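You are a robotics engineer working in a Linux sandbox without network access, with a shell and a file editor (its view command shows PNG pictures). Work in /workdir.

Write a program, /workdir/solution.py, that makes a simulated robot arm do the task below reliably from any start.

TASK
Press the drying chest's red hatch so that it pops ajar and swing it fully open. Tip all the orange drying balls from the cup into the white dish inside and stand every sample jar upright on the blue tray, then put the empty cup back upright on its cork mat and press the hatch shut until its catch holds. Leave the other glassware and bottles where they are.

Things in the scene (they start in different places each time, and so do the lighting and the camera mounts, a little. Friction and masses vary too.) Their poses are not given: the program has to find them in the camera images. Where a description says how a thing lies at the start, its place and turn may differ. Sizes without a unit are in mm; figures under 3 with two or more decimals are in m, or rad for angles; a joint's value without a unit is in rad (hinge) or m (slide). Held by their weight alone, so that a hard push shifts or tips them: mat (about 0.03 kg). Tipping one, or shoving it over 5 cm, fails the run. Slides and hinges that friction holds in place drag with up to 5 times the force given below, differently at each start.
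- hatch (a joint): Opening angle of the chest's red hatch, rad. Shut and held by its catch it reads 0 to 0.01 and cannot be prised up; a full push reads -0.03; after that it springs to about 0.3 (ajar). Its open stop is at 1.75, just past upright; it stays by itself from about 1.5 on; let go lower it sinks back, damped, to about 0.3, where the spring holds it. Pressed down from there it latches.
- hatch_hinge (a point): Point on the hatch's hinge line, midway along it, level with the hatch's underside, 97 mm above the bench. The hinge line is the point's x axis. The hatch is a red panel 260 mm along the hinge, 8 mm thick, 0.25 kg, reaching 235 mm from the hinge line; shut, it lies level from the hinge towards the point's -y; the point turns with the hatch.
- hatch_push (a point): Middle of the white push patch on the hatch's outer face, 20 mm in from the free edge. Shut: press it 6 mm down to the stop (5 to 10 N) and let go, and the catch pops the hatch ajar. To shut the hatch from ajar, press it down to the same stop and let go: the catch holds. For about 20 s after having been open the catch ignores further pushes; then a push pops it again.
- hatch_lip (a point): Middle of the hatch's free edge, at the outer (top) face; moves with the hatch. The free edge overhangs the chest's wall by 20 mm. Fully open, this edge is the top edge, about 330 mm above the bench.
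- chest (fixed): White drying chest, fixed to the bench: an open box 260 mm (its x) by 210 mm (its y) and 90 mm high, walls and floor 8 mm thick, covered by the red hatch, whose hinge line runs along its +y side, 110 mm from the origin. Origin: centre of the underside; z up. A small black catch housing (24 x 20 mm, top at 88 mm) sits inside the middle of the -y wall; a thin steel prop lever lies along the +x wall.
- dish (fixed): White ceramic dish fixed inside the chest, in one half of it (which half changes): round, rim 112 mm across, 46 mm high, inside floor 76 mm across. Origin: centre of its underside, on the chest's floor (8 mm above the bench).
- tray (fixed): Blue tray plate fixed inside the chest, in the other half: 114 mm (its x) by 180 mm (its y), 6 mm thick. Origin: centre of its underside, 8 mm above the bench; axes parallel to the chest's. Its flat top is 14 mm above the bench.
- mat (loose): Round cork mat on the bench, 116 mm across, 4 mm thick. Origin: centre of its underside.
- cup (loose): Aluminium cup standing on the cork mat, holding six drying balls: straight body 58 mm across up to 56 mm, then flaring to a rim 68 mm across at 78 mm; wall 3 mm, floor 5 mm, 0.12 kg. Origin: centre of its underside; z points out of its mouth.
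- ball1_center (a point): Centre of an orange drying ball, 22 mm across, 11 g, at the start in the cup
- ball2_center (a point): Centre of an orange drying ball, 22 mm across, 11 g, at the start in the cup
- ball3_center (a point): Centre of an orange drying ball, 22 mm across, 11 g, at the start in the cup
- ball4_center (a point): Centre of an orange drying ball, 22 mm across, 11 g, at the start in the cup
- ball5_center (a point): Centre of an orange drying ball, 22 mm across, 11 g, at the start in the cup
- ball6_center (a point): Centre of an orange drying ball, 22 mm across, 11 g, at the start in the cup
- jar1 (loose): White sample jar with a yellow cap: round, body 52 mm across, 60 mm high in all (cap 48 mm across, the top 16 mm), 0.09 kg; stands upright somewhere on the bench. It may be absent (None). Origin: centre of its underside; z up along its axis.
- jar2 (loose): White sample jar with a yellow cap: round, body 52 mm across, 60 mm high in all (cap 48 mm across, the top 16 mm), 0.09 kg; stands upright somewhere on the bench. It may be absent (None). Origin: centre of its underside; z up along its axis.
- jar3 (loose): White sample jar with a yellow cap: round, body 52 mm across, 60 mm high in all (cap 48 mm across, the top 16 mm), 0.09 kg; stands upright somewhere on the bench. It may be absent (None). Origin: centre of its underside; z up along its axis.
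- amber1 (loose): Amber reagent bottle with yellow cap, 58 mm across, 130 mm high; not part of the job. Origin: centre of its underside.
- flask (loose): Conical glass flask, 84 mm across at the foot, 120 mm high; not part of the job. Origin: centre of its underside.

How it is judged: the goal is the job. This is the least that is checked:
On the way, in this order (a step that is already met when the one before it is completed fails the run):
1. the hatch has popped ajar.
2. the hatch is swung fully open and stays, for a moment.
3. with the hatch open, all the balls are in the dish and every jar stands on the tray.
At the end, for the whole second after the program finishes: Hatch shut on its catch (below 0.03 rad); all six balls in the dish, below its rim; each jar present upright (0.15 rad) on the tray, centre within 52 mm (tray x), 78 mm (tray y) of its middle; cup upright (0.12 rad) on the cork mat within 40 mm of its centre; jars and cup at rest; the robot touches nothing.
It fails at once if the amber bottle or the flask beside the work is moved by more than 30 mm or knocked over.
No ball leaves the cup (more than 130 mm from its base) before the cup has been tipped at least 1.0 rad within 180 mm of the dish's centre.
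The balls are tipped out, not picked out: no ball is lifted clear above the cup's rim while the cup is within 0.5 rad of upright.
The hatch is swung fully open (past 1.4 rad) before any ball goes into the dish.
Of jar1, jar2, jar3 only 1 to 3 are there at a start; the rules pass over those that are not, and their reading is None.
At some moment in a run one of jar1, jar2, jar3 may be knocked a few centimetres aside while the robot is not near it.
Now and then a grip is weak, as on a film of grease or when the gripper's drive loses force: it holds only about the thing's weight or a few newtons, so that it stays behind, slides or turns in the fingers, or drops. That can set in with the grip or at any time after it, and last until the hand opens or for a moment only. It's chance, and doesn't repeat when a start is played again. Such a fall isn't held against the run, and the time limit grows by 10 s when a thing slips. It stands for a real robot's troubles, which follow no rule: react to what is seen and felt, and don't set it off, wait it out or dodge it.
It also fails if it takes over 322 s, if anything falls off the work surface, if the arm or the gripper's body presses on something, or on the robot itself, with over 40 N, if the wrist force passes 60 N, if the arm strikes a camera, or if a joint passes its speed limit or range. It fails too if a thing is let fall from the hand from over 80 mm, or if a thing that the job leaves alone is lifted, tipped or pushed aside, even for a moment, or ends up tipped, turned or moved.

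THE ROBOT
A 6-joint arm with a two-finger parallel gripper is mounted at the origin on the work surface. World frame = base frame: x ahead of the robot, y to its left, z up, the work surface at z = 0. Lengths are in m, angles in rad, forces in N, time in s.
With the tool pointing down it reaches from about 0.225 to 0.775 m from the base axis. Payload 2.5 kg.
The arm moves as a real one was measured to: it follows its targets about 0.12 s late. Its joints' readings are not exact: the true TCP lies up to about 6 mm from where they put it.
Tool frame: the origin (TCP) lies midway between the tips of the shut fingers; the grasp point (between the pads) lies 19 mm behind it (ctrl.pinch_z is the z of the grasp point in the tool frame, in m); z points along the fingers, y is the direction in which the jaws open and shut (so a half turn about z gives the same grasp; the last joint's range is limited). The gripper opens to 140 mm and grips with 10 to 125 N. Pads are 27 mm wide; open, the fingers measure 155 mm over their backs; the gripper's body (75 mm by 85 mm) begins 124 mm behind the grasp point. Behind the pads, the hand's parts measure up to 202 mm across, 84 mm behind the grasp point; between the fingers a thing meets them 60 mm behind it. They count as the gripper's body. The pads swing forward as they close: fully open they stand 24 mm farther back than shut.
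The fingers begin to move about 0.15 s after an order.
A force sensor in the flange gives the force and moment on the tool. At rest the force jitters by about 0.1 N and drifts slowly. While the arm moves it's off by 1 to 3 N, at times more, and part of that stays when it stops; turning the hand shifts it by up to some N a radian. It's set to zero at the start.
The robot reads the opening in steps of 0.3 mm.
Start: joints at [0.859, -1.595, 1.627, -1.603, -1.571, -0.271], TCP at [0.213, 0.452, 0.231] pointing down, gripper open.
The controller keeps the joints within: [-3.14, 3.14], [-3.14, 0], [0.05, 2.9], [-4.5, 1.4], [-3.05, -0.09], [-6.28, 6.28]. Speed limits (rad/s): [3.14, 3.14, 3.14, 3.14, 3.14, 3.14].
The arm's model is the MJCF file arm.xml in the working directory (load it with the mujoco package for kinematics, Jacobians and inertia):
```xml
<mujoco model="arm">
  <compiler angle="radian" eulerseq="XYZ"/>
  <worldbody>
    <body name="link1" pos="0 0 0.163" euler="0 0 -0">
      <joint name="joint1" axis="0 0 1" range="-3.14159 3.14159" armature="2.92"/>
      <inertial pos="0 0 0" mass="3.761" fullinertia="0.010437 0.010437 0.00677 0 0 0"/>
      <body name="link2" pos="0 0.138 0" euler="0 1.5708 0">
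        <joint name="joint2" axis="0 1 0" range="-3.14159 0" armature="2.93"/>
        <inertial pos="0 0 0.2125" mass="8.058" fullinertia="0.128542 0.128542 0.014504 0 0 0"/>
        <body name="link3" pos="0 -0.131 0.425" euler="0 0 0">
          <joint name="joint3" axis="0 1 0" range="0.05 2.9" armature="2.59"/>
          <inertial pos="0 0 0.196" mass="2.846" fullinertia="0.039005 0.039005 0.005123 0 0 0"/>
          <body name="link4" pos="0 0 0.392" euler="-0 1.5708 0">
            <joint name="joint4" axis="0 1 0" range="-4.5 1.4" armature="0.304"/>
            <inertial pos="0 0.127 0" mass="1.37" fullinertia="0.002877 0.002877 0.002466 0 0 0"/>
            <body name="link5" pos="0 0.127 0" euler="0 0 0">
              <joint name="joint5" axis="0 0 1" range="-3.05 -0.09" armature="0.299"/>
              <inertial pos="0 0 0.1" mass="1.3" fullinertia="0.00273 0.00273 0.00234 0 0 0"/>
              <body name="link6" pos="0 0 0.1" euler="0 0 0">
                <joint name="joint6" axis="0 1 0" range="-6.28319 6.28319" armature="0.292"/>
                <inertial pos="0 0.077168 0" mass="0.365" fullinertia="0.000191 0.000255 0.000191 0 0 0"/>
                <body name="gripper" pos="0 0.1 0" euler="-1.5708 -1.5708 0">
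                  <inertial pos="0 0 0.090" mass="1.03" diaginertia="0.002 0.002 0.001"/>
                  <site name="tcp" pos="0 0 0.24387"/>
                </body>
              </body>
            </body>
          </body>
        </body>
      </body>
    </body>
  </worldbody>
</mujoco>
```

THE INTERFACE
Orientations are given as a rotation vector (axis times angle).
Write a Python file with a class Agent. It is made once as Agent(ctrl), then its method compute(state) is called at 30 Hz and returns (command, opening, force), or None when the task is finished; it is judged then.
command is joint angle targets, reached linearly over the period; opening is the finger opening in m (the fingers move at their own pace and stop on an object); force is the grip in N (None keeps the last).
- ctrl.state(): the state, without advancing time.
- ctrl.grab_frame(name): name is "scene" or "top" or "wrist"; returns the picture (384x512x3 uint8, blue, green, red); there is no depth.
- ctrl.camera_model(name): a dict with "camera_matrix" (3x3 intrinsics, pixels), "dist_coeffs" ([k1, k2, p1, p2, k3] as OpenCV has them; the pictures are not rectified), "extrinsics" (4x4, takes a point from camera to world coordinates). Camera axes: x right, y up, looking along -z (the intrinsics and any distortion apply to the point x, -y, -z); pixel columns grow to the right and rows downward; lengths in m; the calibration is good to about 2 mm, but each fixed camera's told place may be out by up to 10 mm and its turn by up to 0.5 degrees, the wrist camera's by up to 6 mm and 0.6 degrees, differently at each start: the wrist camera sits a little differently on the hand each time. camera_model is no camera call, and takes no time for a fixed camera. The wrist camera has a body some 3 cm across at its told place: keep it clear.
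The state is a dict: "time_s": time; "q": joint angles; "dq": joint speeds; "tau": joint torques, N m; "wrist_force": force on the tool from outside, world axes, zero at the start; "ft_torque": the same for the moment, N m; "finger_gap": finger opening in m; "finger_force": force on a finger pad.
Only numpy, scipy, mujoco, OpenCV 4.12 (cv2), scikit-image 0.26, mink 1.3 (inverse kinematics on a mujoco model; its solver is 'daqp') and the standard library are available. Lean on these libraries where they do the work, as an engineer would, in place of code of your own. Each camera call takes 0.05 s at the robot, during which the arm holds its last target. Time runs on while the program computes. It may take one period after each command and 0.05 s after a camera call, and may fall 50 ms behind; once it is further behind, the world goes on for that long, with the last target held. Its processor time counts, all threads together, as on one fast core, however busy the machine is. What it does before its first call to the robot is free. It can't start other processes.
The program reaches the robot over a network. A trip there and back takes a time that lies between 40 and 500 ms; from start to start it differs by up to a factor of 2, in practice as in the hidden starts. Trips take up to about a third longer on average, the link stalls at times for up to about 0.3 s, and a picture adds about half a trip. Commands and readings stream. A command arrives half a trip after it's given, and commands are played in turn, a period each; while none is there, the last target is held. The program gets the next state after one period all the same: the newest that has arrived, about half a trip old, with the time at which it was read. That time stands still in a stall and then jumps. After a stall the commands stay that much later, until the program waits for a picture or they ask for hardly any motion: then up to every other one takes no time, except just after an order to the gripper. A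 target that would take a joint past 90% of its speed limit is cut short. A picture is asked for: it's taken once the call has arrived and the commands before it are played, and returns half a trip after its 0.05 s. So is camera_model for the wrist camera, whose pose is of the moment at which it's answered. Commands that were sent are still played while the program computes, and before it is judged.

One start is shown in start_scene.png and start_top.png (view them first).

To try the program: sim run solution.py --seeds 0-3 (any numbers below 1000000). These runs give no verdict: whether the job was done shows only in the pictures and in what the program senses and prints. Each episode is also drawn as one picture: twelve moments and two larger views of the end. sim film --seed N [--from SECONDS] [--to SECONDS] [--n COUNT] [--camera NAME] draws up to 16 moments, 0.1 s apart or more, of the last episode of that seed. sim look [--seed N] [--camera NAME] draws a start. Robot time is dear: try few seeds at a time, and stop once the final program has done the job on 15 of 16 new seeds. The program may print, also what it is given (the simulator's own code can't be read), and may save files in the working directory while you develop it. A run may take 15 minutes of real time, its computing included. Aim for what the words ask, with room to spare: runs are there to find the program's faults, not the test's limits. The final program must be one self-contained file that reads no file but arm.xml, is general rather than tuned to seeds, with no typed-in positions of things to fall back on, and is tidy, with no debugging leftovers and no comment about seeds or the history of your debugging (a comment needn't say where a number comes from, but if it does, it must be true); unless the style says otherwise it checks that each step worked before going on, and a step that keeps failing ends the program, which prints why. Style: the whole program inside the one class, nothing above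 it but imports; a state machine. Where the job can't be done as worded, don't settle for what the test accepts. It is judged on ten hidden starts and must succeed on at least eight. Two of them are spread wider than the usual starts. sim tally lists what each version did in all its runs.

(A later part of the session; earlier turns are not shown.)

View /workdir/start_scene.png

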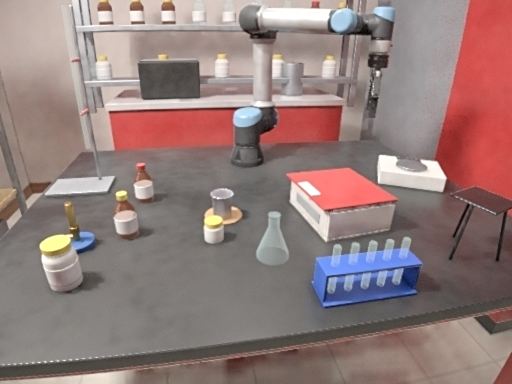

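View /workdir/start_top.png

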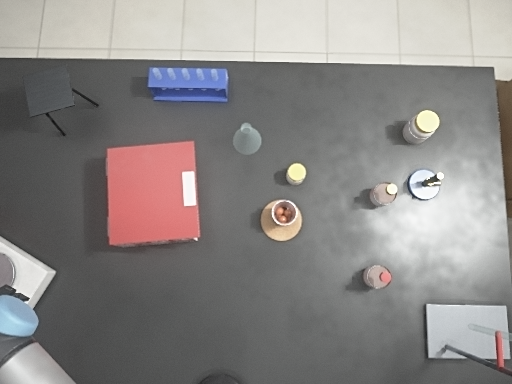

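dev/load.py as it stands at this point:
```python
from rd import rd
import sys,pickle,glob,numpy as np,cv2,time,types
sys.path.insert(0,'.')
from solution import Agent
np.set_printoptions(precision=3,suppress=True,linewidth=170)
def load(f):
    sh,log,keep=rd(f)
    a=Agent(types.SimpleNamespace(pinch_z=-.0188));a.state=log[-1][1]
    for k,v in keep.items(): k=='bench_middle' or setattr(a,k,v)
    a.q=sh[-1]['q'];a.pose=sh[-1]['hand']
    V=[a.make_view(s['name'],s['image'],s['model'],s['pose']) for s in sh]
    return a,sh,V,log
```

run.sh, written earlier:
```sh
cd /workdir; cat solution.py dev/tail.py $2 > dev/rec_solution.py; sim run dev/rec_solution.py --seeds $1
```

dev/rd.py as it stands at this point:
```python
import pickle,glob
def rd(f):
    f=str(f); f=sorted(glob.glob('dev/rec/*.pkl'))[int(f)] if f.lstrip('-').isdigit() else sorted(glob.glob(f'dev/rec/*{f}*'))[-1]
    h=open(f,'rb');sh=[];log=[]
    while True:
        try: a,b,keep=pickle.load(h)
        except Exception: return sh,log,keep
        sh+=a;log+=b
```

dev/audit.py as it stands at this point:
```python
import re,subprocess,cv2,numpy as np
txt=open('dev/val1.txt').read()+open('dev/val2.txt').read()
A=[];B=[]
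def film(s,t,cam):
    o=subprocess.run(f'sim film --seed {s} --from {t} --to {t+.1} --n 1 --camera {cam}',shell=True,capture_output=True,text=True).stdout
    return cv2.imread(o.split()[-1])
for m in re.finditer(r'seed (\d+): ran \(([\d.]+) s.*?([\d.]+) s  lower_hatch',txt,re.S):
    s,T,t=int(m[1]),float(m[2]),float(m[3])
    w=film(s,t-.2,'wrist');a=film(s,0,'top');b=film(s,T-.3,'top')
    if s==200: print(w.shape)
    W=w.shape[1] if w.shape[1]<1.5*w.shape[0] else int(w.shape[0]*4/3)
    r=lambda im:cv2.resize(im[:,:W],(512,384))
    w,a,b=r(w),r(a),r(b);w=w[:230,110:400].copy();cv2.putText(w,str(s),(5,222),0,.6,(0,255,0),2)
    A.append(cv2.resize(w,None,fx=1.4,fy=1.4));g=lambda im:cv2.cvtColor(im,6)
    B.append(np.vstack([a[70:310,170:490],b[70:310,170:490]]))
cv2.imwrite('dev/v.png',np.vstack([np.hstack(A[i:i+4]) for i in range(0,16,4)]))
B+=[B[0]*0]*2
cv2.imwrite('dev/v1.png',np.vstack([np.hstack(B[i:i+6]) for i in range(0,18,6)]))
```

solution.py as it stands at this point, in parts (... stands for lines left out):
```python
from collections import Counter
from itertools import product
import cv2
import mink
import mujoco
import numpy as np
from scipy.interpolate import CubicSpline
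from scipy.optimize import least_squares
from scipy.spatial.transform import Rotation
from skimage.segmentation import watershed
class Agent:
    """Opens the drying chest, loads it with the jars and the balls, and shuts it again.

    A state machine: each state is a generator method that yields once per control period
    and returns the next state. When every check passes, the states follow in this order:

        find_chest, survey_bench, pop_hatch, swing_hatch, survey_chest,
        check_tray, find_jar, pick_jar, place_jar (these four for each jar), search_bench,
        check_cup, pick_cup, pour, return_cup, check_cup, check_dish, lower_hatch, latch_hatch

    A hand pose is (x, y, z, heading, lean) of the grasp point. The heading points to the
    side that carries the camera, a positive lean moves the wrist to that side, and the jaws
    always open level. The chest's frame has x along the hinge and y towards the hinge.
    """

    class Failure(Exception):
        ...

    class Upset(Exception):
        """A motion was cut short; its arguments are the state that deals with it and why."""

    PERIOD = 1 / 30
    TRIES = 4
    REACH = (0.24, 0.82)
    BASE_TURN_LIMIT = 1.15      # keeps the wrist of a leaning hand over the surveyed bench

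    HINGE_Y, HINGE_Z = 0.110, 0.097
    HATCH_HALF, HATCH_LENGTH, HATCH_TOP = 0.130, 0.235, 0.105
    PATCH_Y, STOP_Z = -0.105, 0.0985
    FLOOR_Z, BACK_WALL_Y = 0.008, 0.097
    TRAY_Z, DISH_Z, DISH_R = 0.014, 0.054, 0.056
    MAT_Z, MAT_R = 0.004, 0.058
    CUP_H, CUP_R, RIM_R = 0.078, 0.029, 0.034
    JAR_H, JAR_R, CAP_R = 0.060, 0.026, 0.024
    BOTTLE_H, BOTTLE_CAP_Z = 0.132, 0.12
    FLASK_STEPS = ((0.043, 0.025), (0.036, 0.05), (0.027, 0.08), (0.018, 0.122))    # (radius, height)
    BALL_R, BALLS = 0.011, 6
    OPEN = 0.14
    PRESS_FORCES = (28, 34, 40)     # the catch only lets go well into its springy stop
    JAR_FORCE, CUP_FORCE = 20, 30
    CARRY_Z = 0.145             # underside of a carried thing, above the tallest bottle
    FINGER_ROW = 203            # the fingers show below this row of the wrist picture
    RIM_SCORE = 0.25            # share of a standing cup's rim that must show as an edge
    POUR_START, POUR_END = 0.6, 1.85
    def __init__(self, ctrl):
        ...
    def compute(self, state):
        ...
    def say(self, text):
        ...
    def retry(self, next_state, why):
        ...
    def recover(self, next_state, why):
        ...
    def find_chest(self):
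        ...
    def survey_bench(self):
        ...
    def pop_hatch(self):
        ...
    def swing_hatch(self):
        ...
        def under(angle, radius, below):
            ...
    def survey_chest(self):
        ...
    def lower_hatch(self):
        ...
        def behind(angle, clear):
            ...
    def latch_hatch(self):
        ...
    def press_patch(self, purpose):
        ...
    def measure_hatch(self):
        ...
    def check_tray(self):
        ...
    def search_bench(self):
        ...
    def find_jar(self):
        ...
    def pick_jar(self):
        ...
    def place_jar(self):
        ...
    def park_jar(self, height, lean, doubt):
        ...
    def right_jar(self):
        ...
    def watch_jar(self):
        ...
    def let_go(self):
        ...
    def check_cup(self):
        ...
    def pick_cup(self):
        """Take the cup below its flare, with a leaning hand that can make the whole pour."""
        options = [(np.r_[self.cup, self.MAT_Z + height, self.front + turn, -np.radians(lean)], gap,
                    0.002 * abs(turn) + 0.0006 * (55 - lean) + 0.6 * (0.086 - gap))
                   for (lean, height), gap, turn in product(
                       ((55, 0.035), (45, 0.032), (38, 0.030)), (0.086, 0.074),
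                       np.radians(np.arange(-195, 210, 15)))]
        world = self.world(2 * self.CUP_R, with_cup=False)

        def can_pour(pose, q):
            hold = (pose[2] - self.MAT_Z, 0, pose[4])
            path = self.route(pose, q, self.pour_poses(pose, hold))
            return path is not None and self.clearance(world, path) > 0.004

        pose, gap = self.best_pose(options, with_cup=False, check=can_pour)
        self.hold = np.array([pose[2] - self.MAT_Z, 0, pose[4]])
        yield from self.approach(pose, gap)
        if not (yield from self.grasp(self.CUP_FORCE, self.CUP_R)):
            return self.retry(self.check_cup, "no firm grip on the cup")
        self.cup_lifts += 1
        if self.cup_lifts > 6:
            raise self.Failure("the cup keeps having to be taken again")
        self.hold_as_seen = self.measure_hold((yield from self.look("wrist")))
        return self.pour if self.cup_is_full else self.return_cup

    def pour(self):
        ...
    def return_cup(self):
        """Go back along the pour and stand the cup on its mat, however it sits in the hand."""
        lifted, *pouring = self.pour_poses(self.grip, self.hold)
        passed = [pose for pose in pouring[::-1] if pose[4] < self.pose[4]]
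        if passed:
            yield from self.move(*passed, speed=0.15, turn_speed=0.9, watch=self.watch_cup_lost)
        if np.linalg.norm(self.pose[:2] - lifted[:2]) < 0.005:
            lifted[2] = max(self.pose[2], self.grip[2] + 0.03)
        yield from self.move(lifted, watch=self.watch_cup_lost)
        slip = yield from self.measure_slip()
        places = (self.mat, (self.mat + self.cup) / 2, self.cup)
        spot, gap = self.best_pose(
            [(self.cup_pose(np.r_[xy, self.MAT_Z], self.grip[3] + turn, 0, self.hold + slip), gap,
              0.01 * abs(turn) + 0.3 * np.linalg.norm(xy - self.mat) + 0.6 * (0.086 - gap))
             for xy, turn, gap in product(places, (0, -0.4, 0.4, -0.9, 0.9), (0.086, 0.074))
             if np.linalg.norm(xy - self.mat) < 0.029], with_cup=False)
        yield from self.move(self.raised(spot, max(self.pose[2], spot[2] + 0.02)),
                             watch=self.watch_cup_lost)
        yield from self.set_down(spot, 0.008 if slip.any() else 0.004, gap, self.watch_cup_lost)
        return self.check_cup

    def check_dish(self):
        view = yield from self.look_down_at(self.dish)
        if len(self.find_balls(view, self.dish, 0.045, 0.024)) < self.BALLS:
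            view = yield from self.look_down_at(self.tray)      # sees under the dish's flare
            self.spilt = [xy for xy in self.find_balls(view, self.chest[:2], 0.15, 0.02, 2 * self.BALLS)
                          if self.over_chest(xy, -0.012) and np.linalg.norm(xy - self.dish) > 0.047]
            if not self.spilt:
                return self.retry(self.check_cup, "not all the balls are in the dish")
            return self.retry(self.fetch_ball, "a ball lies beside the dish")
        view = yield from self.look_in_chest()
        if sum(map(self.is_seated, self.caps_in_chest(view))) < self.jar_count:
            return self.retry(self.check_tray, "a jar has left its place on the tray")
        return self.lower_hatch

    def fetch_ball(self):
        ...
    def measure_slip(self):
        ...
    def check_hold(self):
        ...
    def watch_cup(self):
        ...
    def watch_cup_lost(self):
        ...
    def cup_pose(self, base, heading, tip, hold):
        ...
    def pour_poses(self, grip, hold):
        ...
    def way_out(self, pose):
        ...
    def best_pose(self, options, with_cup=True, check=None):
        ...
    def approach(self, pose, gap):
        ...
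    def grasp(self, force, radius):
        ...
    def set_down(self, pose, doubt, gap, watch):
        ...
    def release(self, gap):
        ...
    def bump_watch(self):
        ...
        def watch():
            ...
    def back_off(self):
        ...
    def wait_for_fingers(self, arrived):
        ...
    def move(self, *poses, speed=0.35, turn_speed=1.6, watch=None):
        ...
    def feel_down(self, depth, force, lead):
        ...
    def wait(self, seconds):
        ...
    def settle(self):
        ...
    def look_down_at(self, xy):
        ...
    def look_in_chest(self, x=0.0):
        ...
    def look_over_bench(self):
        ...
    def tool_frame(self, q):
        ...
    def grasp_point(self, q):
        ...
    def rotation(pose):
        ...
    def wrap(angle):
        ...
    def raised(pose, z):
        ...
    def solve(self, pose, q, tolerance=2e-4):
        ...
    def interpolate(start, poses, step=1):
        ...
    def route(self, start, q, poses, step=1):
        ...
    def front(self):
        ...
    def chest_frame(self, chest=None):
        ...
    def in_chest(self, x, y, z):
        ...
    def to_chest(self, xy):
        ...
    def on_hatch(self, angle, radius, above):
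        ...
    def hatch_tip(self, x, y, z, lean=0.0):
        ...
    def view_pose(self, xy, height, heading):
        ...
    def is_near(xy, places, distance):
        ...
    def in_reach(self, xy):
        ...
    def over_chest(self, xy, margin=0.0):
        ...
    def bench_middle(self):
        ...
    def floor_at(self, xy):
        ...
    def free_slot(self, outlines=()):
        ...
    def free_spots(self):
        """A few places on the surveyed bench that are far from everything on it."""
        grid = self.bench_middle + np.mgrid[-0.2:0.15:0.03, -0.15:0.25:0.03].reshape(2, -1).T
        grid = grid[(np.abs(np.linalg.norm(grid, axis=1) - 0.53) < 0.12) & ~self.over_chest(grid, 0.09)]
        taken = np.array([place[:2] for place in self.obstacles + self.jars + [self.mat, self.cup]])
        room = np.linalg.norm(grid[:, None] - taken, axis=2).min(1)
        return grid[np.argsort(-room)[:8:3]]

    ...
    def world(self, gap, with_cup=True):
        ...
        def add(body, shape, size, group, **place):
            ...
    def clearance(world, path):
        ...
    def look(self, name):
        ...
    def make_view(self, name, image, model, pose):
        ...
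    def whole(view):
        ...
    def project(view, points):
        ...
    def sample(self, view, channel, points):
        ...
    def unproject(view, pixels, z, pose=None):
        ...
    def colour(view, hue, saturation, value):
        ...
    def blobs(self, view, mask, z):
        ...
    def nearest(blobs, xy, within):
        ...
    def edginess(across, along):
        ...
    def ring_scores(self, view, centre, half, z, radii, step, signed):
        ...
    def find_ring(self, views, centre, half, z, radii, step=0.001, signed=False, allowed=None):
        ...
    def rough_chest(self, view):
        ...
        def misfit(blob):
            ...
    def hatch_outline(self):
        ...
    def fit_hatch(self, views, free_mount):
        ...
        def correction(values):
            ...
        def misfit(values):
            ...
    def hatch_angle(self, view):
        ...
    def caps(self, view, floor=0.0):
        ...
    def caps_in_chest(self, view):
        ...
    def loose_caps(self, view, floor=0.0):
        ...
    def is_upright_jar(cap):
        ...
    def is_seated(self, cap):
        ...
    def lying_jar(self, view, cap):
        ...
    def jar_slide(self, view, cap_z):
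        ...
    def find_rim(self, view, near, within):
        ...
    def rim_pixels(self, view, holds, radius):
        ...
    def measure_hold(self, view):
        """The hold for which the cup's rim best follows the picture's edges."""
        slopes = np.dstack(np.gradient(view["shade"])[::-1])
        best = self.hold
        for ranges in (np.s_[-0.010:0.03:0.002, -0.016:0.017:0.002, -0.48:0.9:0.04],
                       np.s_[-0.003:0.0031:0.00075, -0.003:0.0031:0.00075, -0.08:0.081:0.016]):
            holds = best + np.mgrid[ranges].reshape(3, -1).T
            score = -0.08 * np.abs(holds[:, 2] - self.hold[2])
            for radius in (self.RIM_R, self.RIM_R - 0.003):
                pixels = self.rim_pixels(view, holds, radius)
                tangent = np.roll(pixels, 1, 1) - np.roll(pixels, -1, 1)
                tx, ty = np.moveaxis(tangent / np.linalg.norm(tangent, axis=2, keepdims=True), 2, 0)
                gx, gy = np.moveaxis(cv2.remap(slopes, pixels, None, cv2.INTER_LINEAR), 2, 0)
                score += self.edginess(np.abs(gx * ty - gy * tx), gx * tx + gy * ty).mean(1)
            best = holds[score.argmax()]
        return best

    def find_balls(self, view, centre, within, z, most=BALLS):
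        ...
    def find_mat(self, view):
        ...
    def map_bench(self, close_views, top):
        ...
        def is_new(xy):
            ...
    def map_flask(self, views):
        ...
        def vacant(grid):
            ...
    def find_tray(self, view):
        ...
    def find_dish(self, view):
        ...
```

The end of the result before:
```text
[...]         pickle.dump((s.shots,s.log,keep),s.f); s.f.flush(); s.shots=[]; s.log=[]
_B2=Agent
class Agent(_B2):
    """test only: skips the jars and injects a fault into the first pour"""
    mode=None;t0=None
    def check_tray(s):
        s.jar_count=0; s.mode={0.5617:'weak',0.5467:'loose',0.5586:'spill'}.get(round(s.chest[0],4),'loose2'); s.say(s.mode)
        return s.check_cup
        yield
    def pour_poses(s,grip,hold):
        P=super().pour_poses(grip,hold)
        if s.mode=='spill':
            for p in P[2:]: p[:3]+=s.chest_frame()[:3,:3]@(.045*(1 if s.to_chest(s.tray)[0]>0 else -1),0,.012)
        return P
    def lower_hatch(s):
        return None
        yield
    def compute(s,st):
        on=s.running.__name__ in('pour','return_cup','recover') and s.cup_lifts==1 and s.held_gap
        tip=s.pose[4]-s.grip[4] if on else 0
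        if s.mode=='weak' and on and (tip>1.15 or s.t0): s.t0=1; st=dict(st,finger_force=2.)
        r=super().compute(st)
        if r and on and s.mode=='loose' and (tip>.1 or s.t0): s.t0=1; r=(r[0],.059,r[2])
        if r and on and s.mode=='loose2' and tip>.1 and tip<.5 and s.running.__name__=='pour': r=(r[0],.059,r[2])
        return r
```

```bash
cd /workdir && cp solution.py dev/v15.py && python - <<'E'
s=open('solution.py').read()
old=s[s.index("        slip = yield from self.measure_slip()\n        places ="):s.index("        yield from self.move(self.raised(spot, max(self.pose[2], spot[2] + 0.02)),")]
new='''        slip = yield from self.measure_slip()
        spot, gap = self.best_pose(self.ways_to_stand_cup(self.hold + slip), with_cup=False)
'''
s=s.replace(old,new)
s=s.replace('''    def check_dish(self):
''','''    def ways_to_stand_cup(self, hold):
        """Options for best_pose. If the cup has turned so that the hand would have to lean
        further, it may be set on its edge instead, from where it rocks back upright."""
        places = [xy for xy in (self.mat, (self.mat + self.cup) / 2, self.cup)
                  if np.linalg.norm(xy - self.mat) < 0.029]
        turned = max(self.grip[4] - hold[2], 0)
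        tips = {min(tip, turned) for tip in (0, 0.18, 0.36, 0.52)}
        return [(self.cup_pose(np.r_[xy, self.MAT_Z + self.CUP_R * np.sin(tip)], self.grip[3] + turn, tip, hold),
                 gap, 0.01 * abs(turn) + 0.3 * np.linalg.norm(xy - self.mat) + 0.6 * (0.086 - gap) + 0.04 * tip)
                for xy, turn, tip, gap in product(places, (0, -0.4, 0.4, -0.9, 0.9), tips, (0.086, 0.074))
                if hold[2] + tip > -self.LEAN_LIMIT]

    def check_dish(self):
''')
s=s.replace("""surveyed bench

    HINGE_Y""","""surveyed bench
    LEAN_LIMIT = 1.25           # keeps it clear of the bench

    HINGE_Y""")
s=s.replace("""        best = self.hold
        for ranges in (np.s_[-0.010:0.03:0.002, -0.016:0.017:0.002, -0.48:0.9:0.04],""","""        best = self.hold
        square = -np.pi / 2 - self.hold[2]      # as when the flare has sunk onto the pads' edges
        for ranges in (np.s_[-0.010:0.03:0.002, -0.016:0.017:0.002, square:0.9:0.04],""")
open('solution.py','w').write(s)
E
cat > dev/inj_lift.py <<'E'
_B2=Agent
class Agent(_B2):
    """test only: skips the jars and loosens the fingers during the first lift of the cup"""
    def check_tray(s):
        s.jar_count=0
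        return s.check_cup
        yield
    def pour(s):
        if s.cup_lifts>1: return None
        return (yield from super().pour())
    def watch_cup(s): s.watch_cup_lost()
    def compute(s,st):
        r=super().compute(st)
        if r and s.running.__name__=='pour' and s.cup_lifts==1 and s.held_gap and s.grip[2]+.02<s.pose[2]<s.grip[2]+.135:
            r=(r[0],s.held_gap+.0025,r[2])
        return r
E
python - <<'E'
import sys,glob
sys.path.insert(0,'dev')
import os
os.chdir('/workdir')
from load import *
import importlib.util
sp=importlib.util.spec_from_file_location('o','dev/v15.py');o=importlib.util.module_from_spec(sp);sp.loader.exec_module(o)
n=0
for f in sorted(glob.glob('dev/rec/*.pkl'))[-45:]:
    try: a,sh,V,log=load(f[-10:-4])
    except Exception as e: 
        try: a,sh,V,log=load(f)
        except Exception as e: print('skip',f,e); continue
    if a.hold is None: continue
    out=[]
    for s,v in zip(sh,V):
        if s['phase'] in('pick_cup','pour','return_cup'):
            a.pose=s['hand'];h=a.measure_hold(v);g=o.Agent.measure_hold(a,v);out.append((round(h[2]-a.hold[2],2),round(g[2]-a.hold[2],2)));n+=1
    print(f[-10:-4],round(a.hold[2],2),[(float(x),float(y)) for x,y in out])
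print(n)
E
```

```bash
cd /workdir && sim film --seed 506 --from 39 --to 50 --n 16 --camera scene
```

```text
0.5347 -0.96 [(0.01, 0.02), (-0.0, 0.0), (0.02, 0.02), (-0.01, -0.02)]
0.5347 -0.96 [(0.01, 0.02), (-0.0, 0.0), (0.02, 0.02), (-0.01, -0.02)]
0.5774 -0.96 [(-0.01, -0.01), (0.01, 0.01), (0.01, 0.0), (-0.03, -0.02)]
r3a161 -0.96 [(0.03, 0.02), (0.03, 0.02), (0.03, 0.02), (0.01, 0.01)]
r8ec36 -0.96 [(-0.0, 0.01), (-0.0, 0.01), (0.04, 0.03), (-0.01, -0.02)]
r96aac -0.96 [(-0.03, -0.02), (-0.03, -0.02), (-0.03, -0.02), (-0.03, -0.02)]
re84f9 -0.96 [(0.05, 0.02), (0.03, 0.02), (0.01, 0.0), (0.01, 0.02)]
r23c4e -0.96 [(0.03, 0.02), (0.03, 0.02), (-0.01, -0.02), (0.02, 0.02)]
r921c2 -0.96 [(0.01, 0.01), (-0.01, 0.0), (0.04, 0.03), (-0.03, -0.04)]
rafea1 -0.96 [(-0.01, -0.02), (0.01, 0.0), (-0.03, 0.0), (-0.01, -0.02)]
r3eb12 -0.96 [(-0.01, 0.0), (0.02, 0.02), (0.04, 0.02), (-0.01, -0.02)]
r2af69 -0.96 [(-0.02, 0.0), (-0.0, 0.01), (0.01, -0.02), (0.01, -0.04), (0.01, 0.02), (0.01, -0.02), (0.01, -0.04)]
r2f553 -0.96 [(-0.01, -0.02), (-0.01, -0.02), (0.01, 0.02), (-0.01, -0.02), (-0.01, -0.02), (-0.01, -0.02), (-0.0, 0.02), (0.02, 0.01)]
r515e4 -0.96 [(0.03, 0.02), (0.03, 0.02), (0.03, 0.02), (0.03, 0.02)]
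r8c4a7 -0.96 [(-0.03, 0.0), (0.01, 0.02), (-0.19, -0.22), (-0.0, -0.02), (-0.0, -0.02), (-0.03, -0.02), (0.06, -0.02)]
r21851 -0.96 [(0.03, 0.02), (0.03, 0.02), (0.03, 0.02), (0.03, 0.02)]
74
```

```text
picture: /workdir/pics/part_114_506.png
```

View /workdir/pics/part_114_506.png

```bash
cd /workdir && mkdir -p dev/keep && cp pics/film_67_50*.png dev/keep/ && cat > dev/audit.py <<'E'
import re,subprocess,cv2,numpy as np,sys
txt=''.join(open(f).read() for f in sys.argv[1:])
A=[];B=[]
def film(s,t,cam):
    o=subprocess.run(f'sim film --seed {s} --from {t} --to {t+.1} --n 1 --camera {cam}',shell=True,capture_output=True,text=True).stdout
    return cv2.imread(o.split()[-1])
for part in re.split(r'(?m)^(?=seed \d+: )',txt):
    m=re.match(r'seed (\d+): ran \(([\d.]+) s.*?([\d.]+) s  lower_hatch',part,re.S)
    if not m: continue
    s,T,t=int(m[1]),float(m[2]),float(m[3])
    w=film(s,t-.2,'wrist');a=film(s,0,'top');b=film(s,T-.3,'top')
    W=w.shape[1] if w.shape[1]<1.5*w.shape[0] else int(w.shape[0]*4/3)
    r=lambda im:cv2.resize(im[:,:W],(512,384))
    w,a,b=r(w),r(a),r(b);w=cv2.resize(w[:230,110:400],(400,317));cv2.putText(w,str(s),(5,305),0,.7,(0,255,0),2)
    c=lambda im:cv2.resize(im[60:384,100:512],(400,315))
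    A.append(np.vstack([c(a),w,c(b)]))
A+=[A[0]*0]*(-len(A)%4)
for i in range(0,len(A),4): cv2.imwrite(f'dev/audit{i//4}.png',np.hstack(A[i:i+4]))
E
python dev/audit.py dev/val3.txt; bash dev/run.sh 500,502,503 dev/inj_lift.py | cut -c1-170
```

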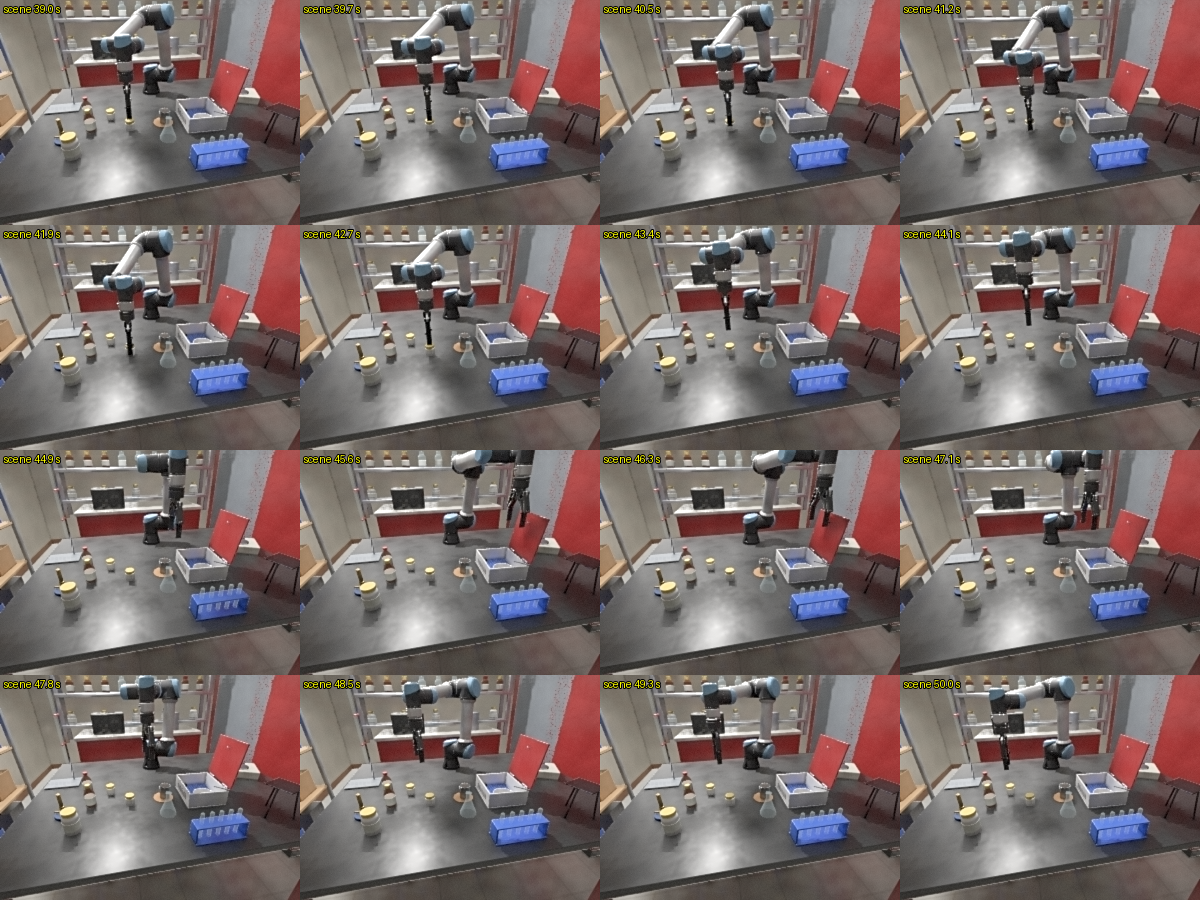

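```text
seed 500: ran (63.61 s, 1.63 s of it while the program computed)
  peaks (forces smoothed over 0.04 s; joint_speed as a share of its limit): {'wrist_N': 33.2, 'joint_speed': 0.53}
  printed:
       rec rc37f7
       fit [ 0.5588  0.2096 -0.0313] [-2.7 -3.  -1.3] [-0.19  0.19  0.23] 1.0
       angle 0.29 z_err 0.0031
       rim [-0.006  0.009] 0.54
       balls 4
       pose [ 0.516 -0.077  0.039 -1.078 -0.96 ] 0.086 room 0.025
       hold [ 0.002 -0.005  0.005] 0.0 px
      43.3 s  pour
       grip 44.2 gap 0.0580 F 0.0
       grip 44.2 gap 0.0583 F 2.3
       grip 45.0 gap 0.0567 F 29.6
       hold [ 0.009 -0.003 -0.195] 6.9 px
      45.7 s  retrying: the cup slid in the fingers
      45.7 s  return_cup
       hold [ 0.009 -0.003 -0.195] 6.9 px
       pose [ 0.527 -0.095  0.05  -1.078 -0.98 ] 0.086 room 0.025
       rim [-0.003  0.   ] 0.54
       balls 5
       pose [ 0.519 -0.086  0.039 -1.078 -0.96 ] 0.086 room 0.025
       hold [ 0.002 -0.004  0.005] 0.9 px
      62.1 s  pour
      62.1 s  done
seed 502: ran (66.76 s, 1.75 s of it while the program computed)
  peaks (forces smoothed over 0.04 s; joint_speed as a share of its limit): {'wrist_N': 34.01, 'joint_speed': 0.54}
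  printed:
       rec rdd8b8
       fit [ 0.5374  0.1837 -0.0139] [-0.5 -3.5  0.2] [0.26 0.29 0.14] 1.0
       angle 0.29 z_err 0.0029
       rim [-0.01   0.007] 0.51
       balls 6
       pose [ 0.409 -0.206  0.039 -1.323 -0.96 ] 0.086 room 0.025
       hold [ 0.003 -0.005  0.005] 0.0 px
      42.3 s  pour
       grip 43.1 gap 0.0575 F 15.9
       grip 43.1 gap 0.0591 F 0.1
       grip 43.2 gap 0.0591 F 3.0
       grip 44.1 gap 0.0575 F 29.4
       hold [ 0.009 -0.003 -0.067] 6.4 px
       grip 47.2 gap 0.0591 F 4.0
       grip 47.4 gap 0.0594 F 2.5
       hold [ 0.01  -0.01   0.333] 12.3 px
      47.9 s  retrying: the cup slid in the fingers
      47.9 s  return_cup
       grip 48.2 gap 0.0575 F 28.2
       hold [ 0.009 -0.013  0.341] 9.5 px
       pose [ 0.417 -0.205  0.046 -1.323 -0.624] 0.086 room 0.025
       rim [-0.001  0.   ] 0.52
       balls 6
       pose [ 0.418 -0.213  0.039 -1.323 -0.96 ] 0.086 room 0.025
       hold [ 0.002 -0.003 -0.011] 0.5 px
      65.3 s  pour
      65.3 s  done
seed 503: ran (60.66 s, 1.56 s of it while the program computed)
  peaks (forces smoothed over 0.04 s; joint_speed as a share of its limit): {'wrist_N': 32.53, 'joint_speed': 0.54}
  printed:
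       rec r013f4
       fit [ 0.5508  0.1763 -0.0013] [-5.1 -1.  -3.7] [ 0.09 -0.45 -0.23] 0.92
       angle 0.29 z_err 0.003
       rim [-0.005  0.002] 0.53
       balls 6
       pose [ 0.53  -0.049  0.039  0.26  -0.96 ] 0.086 room 0.025
       hold [ 0.003 -0.005  0.005] 0.0 px
      41.1 s  pour
       grip 41.9 gap 0.0588 F 0.0
       grip 41.9 gap 0.0591 F 3.2
       grip 42.7 gap 0.0575 F 29.7
       hold [ 0.008 -0.001 -0.067] 7.3 px
      43.3 s  retrying: the cup slid in the fingers
      43.3 s  return_cup
       hold [ 0.008 -0.001 -0.067] 7.3 px
       pose [ 0.539 -0.05   0.044  0.26  -1.032] 0.086 room 0.025
       rim [0.003 0.003] 0.55
       balls 6
       pose [ 0.538 -0.048  0.039  0.26  -0.96 ] 0.086 room 0.025
       hold [ 0.003 -0.005  0.005] 0.0 px
      59.2 s  pour
      59.2 s  done
seed 500 drawn, picture: /workdir/pics/film_70_500.png
seed 502 drawn, picture: /workdir/pics/film_70_502.png
seed 503 drawn, picture: /workdir/pics/film_70_503.png
3 run
```

```bash
cd /workdir && python - <<'E'
import sys,glob,time
sys.path.insert(0,'dev')
from load import *
for f in sorted(glob.glob('dev/rec/*.pkl'))[-30:]:
    try: a,sh,V,log=load(f[-10:-4])
    except Exception as e: continue
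    S=[s for s in sh if s['phase']=='pour']
    if a.hold is None or not S: continue
    s=S[0];a.pose=s['hand'].copy();a.q=s['q'];a.grip=a.raised(a.pose,a.hold[0]+.004);a.jars=[]
    out=[]
    for d in (0,-.2,-.35,-.5,-.61,-.69,.4,.85):
        t=time.process_time()
        h=a.hold+(0.008*(d!=0),0,d)
        try: p,g=a.best_pose(a.ways_to_stand_cup(h),with_cup=False); out.append(f'{p[4]-h[2]:.2f}({time.process_time()-t:.1f})')
        except a.Failure: out.append('FAIL')
    print(f[-10:-4],*out)
E
```

View /workdir/dev/audit0.png

View /workdir/dev/audit1.png

```text
0.5347 0.00(0.0) 0.00(0.1) 0.18(0.1) 0.36(0.1) 0.36(0.1) 0.52(0.1) 0.00(0.1) 0.00(0.1)
0.5347 0.00(0.1) 0.00(0.2) 0.18(0.1) 0.36(0.1) 0.36(0.1) 0.52(0.1) 0.00(0.1) 0.00(0.1)
0.5774 0.00(0.0) 0.00(0.1) 0.18(0.1) 0.36(0.1) 0.52(0.1) 0.52(0.0) 0.00(0.0) 0.00(0.0)
r3a161 0.00(0.1) 0.18(0.1) 0.35(0.1) 0.36(0.1) 0.52(0.1) 0.52(0.0) 0.00(0.0) 0.00(0.0)
r8ec36 0.00(0.1) 0.18(0.1) 0.18(0.1) 0.36(0.1) 0.52(0.1) 0.52(0.0) 0.00(0.0) 0.00(0.0)
r96aac 0.00(0.1) 0.18(0.2) 0.35(0.2) 0.36(0.2) 0.52(0.1) 0.52(0.0) 0.00(0.0) 0.00(0.0)
re84f9 0.00(0.0) 0.18(0.1) 0.35(0.1) 0.36(0.1) 0.52(0.1) 0.52(0.0) 0.00(0.0) 0.00(0.0)
r23c4e 0.00(0.0) 0.18(0.1) 0.35(0.1) 0.36(0.1) 0.52(0.1) 0.52(0.0) 0.00(0.0) 0.00(0.0)
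r921c2 0.00(0.0) 0.18(0.1) 0.18(0.1) 0.36(0.1) 0.52(0.1) 0.52(0.0) 0.00(0.0) 0.00(0.0)
rafea1 0.00(0.1) 0.18(0.2) 0.35(0.1) 0.36(0.1) 0.52(0.1) 0.52(0.1) 0.00(0.1) 0.00(0.1)
r3eb12 0.00(0.0) 0.18(0.1) 0.35(0.1) 0.36(0.1) 0.52(0.1) 0.52(0.0) 0.00(0.0) 0.00(0.0)
r2af69 0.00(0.0) 0.00(0.1) 0.18(0.1) 0.36(0.1) 0.36(0.1) 0.52(0.1) 0.00(0.1) 0.00(0.1)
r2f553 0.00(0.0) 0.00(0.1) 0.18(0.1) 0.36(0.1) 0.36(0.1) 0.52(0.0) 0.00(0.0) 0.00(0.1)
r515e4 0.00(0.0) 0.18(0.1) 0.35(0.1) 0.36(0.1) 0.52(0.1) 0.52(0.0) 0.00(0.0) 0.00(0.0)
r8c4a7 0.00(0.0) 0.00(0.1) 0.18(0.1) 0.36(0.1) 0.52(0.1) 0.52(0.0) 0.00(0.0) 0.00(0.0)
r21851 0.00(0.0) 0.18(0.1) 0.35(0.1) 0.36(0.1) 0.52(0.1) 0.52(0.0) 0.00(0.0) 0.00(0.0)
rc37f7 0.00(0.0) 0.18(0.1) 0.18(0.1) 0.36(0.1) 0.52(0.1) 0.52(0.1) 0.00(0.1) 0.00(0.1)
r013f4 0.00(0.1) 0.00(0.2) 0.18(0.1) 0.36(0.1) 0.36(0.1) 0.52(0.1) 0.00(0.1) 0.00(0.1)
rdd8b8 0.00(0.1) 0.18(0.2) 0.18(0.1) 0.36(0.1) 0.52(0.1) 0.52(0.0) 0.00(0.0) 0.00(0.0)
```

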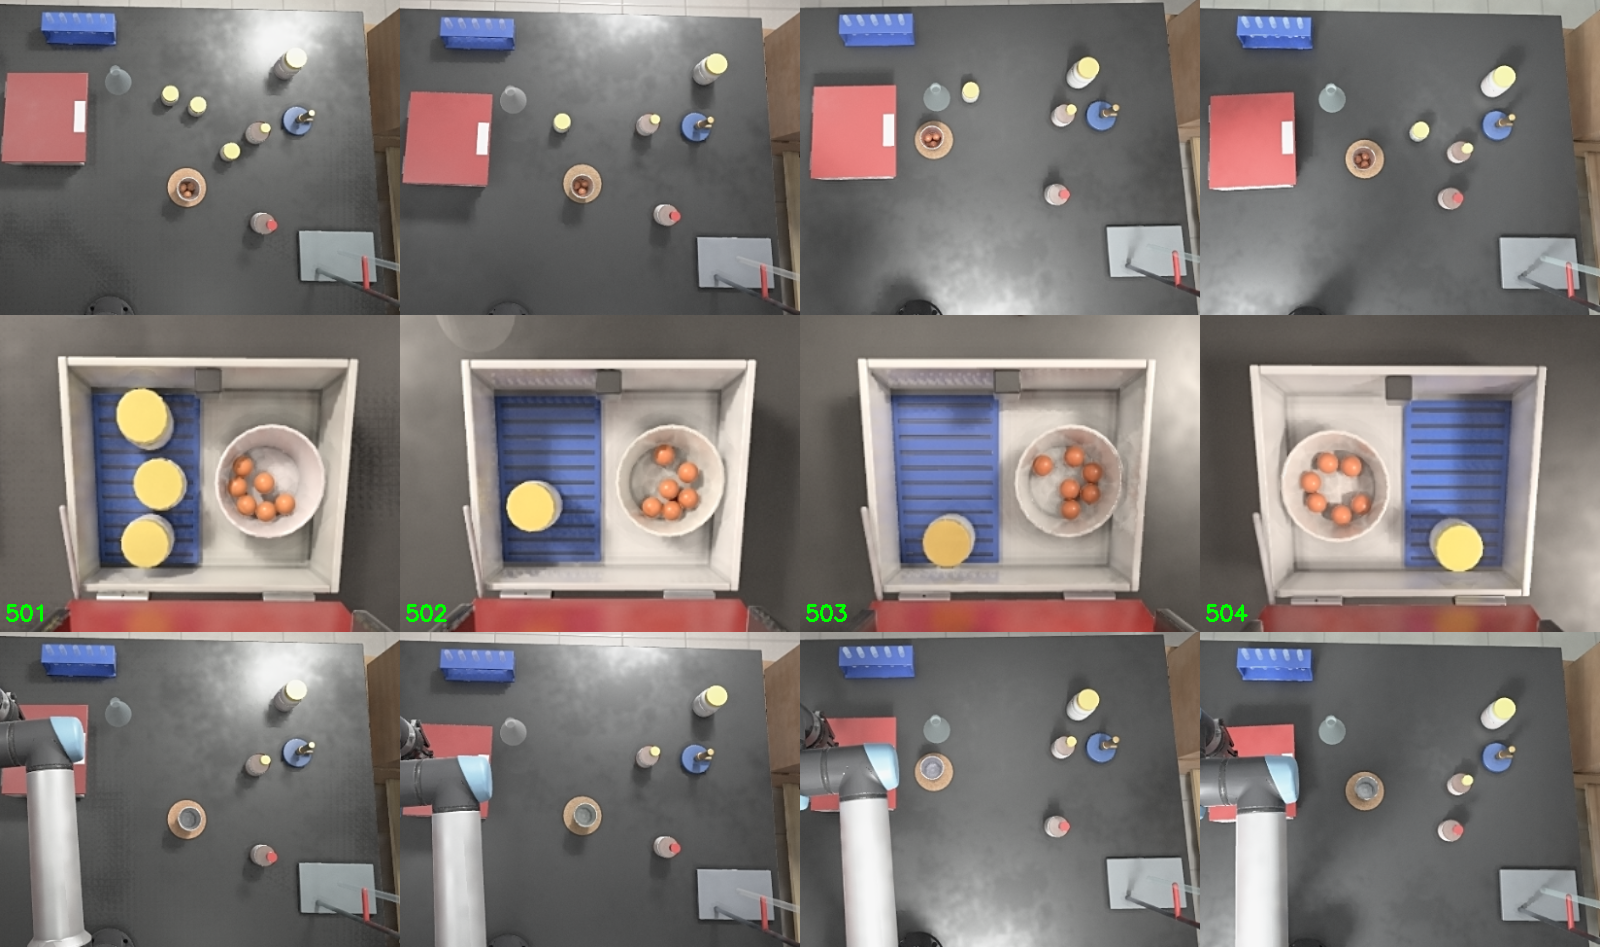

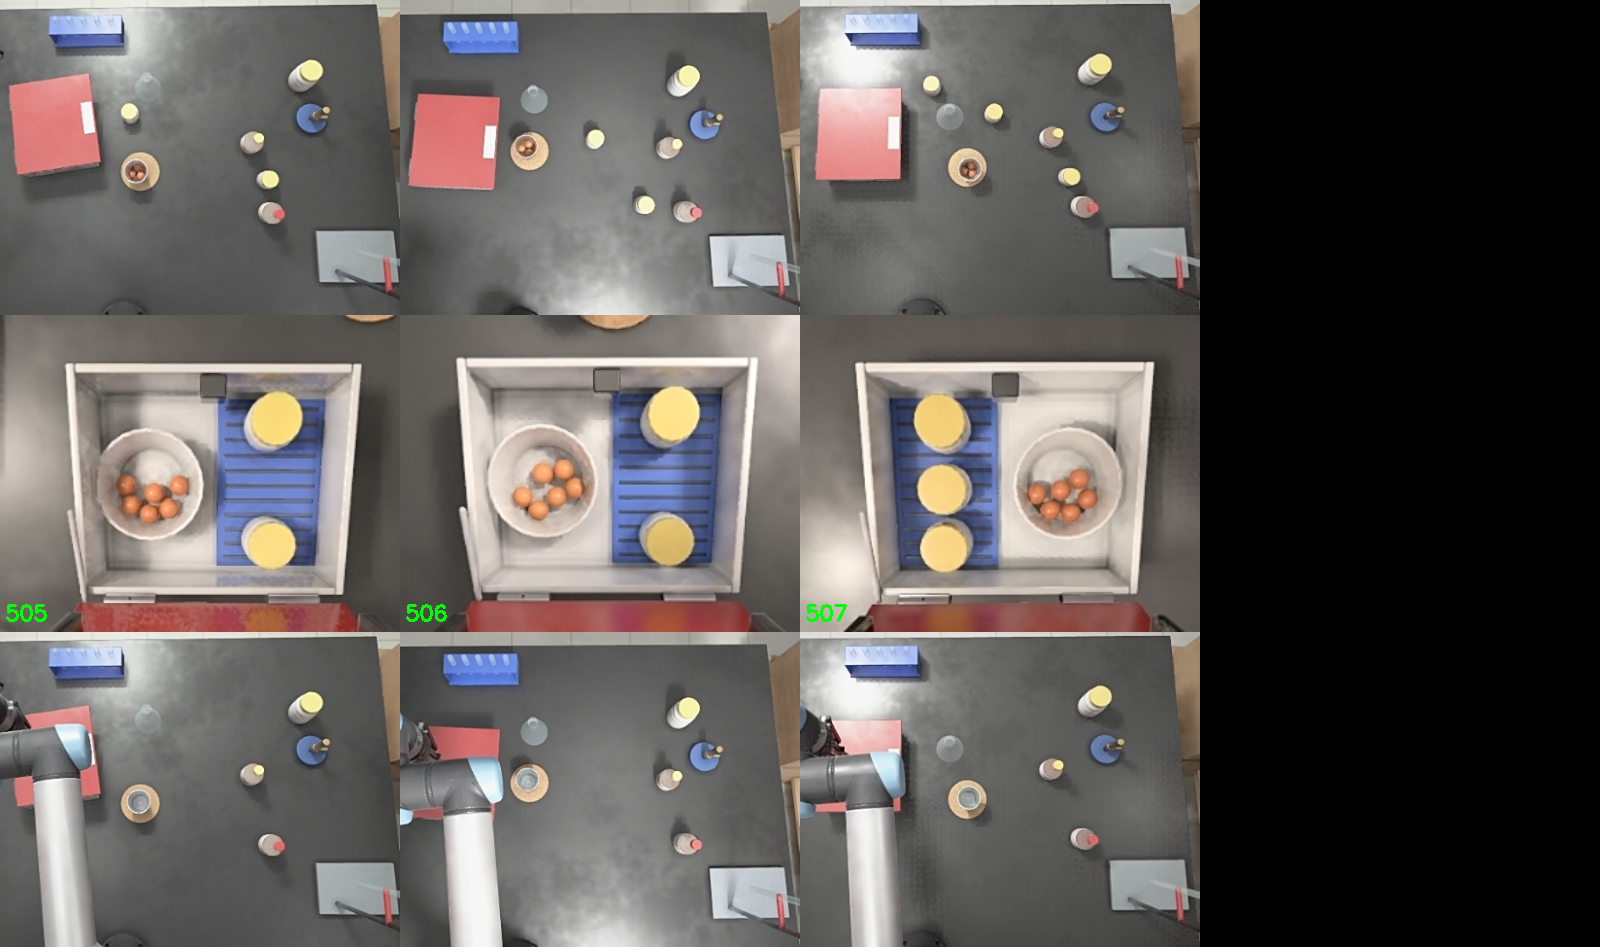

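```bash
cd /workdir && cat > dev/inj_tip.py <<'E'
_B2=Agent
class Agent(_B2):
    """test only: skips the jars, sets the full cup down at the largest tilt"""
    def check_tray(s):
        s.jar_count=0
        return s.check_cup
        yield
    def pick_cup(s):
        if s.cup_lifts: return None
        return (yield from super().pick_cup())
    def check_hold(s):
        yield
        raise s.Upset(s.return_cup,'test')
    def ways_to_stand_cup(s,hold):
        return [(s.cup_pose(np.r_[s.mat,s.MAT_Z+s.CUP_R*np.sin(.52)],s.grip[3],.52,hold),.086,0)]
E
bash dev/run.sh 500 dev/inj_tip.py | cut -c1-170; sim film --seed 500 --from 47 --to 53 --n 16 --camera wrist
```

```text
seed 500: ran (57.1 s, 1.55 s of it while the program computed)
  peaks (forces smoothed over 0.04 s; joint_speed as a share of its limit): {'wrist_N': 32.63, 'joint_speed': 0.53}
  printed:
       rec r5e754
       fit [ 0.5588  0.2096 -0.0313] [-2.7 -3.  -1.3] [-0.19  0.19  0.23] 1.0
       angle 0.29 z_err 0.0031
       rim [-0.006  0.009] 0.55
       balls 4
       pose [ 0.516 -0.077  0.039 -1.078 -0.96 ] 0.086 room 0.025
       hold [ 0.002 -0.005  0.005] 0.0 px
      43.8 s  pour
      45.4 s  retrying: test
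      45.4 s  return_cup
       hold [ 0.002 -0.005  0.005] 0.0 px
       pose [ 0.531 -0.102  0.049 -1.078 -0.44 ] 0.086 room 0.025
       rim [-0.006  0.012] 0.57
       balls 5
      55.6 s  done
seed 500 drawn, picture: /workdir/pics/film_71_500.png
1 run
picture: /workdir/pics/part_136_500.png
```

View /workdir/pics/part_136_500.png

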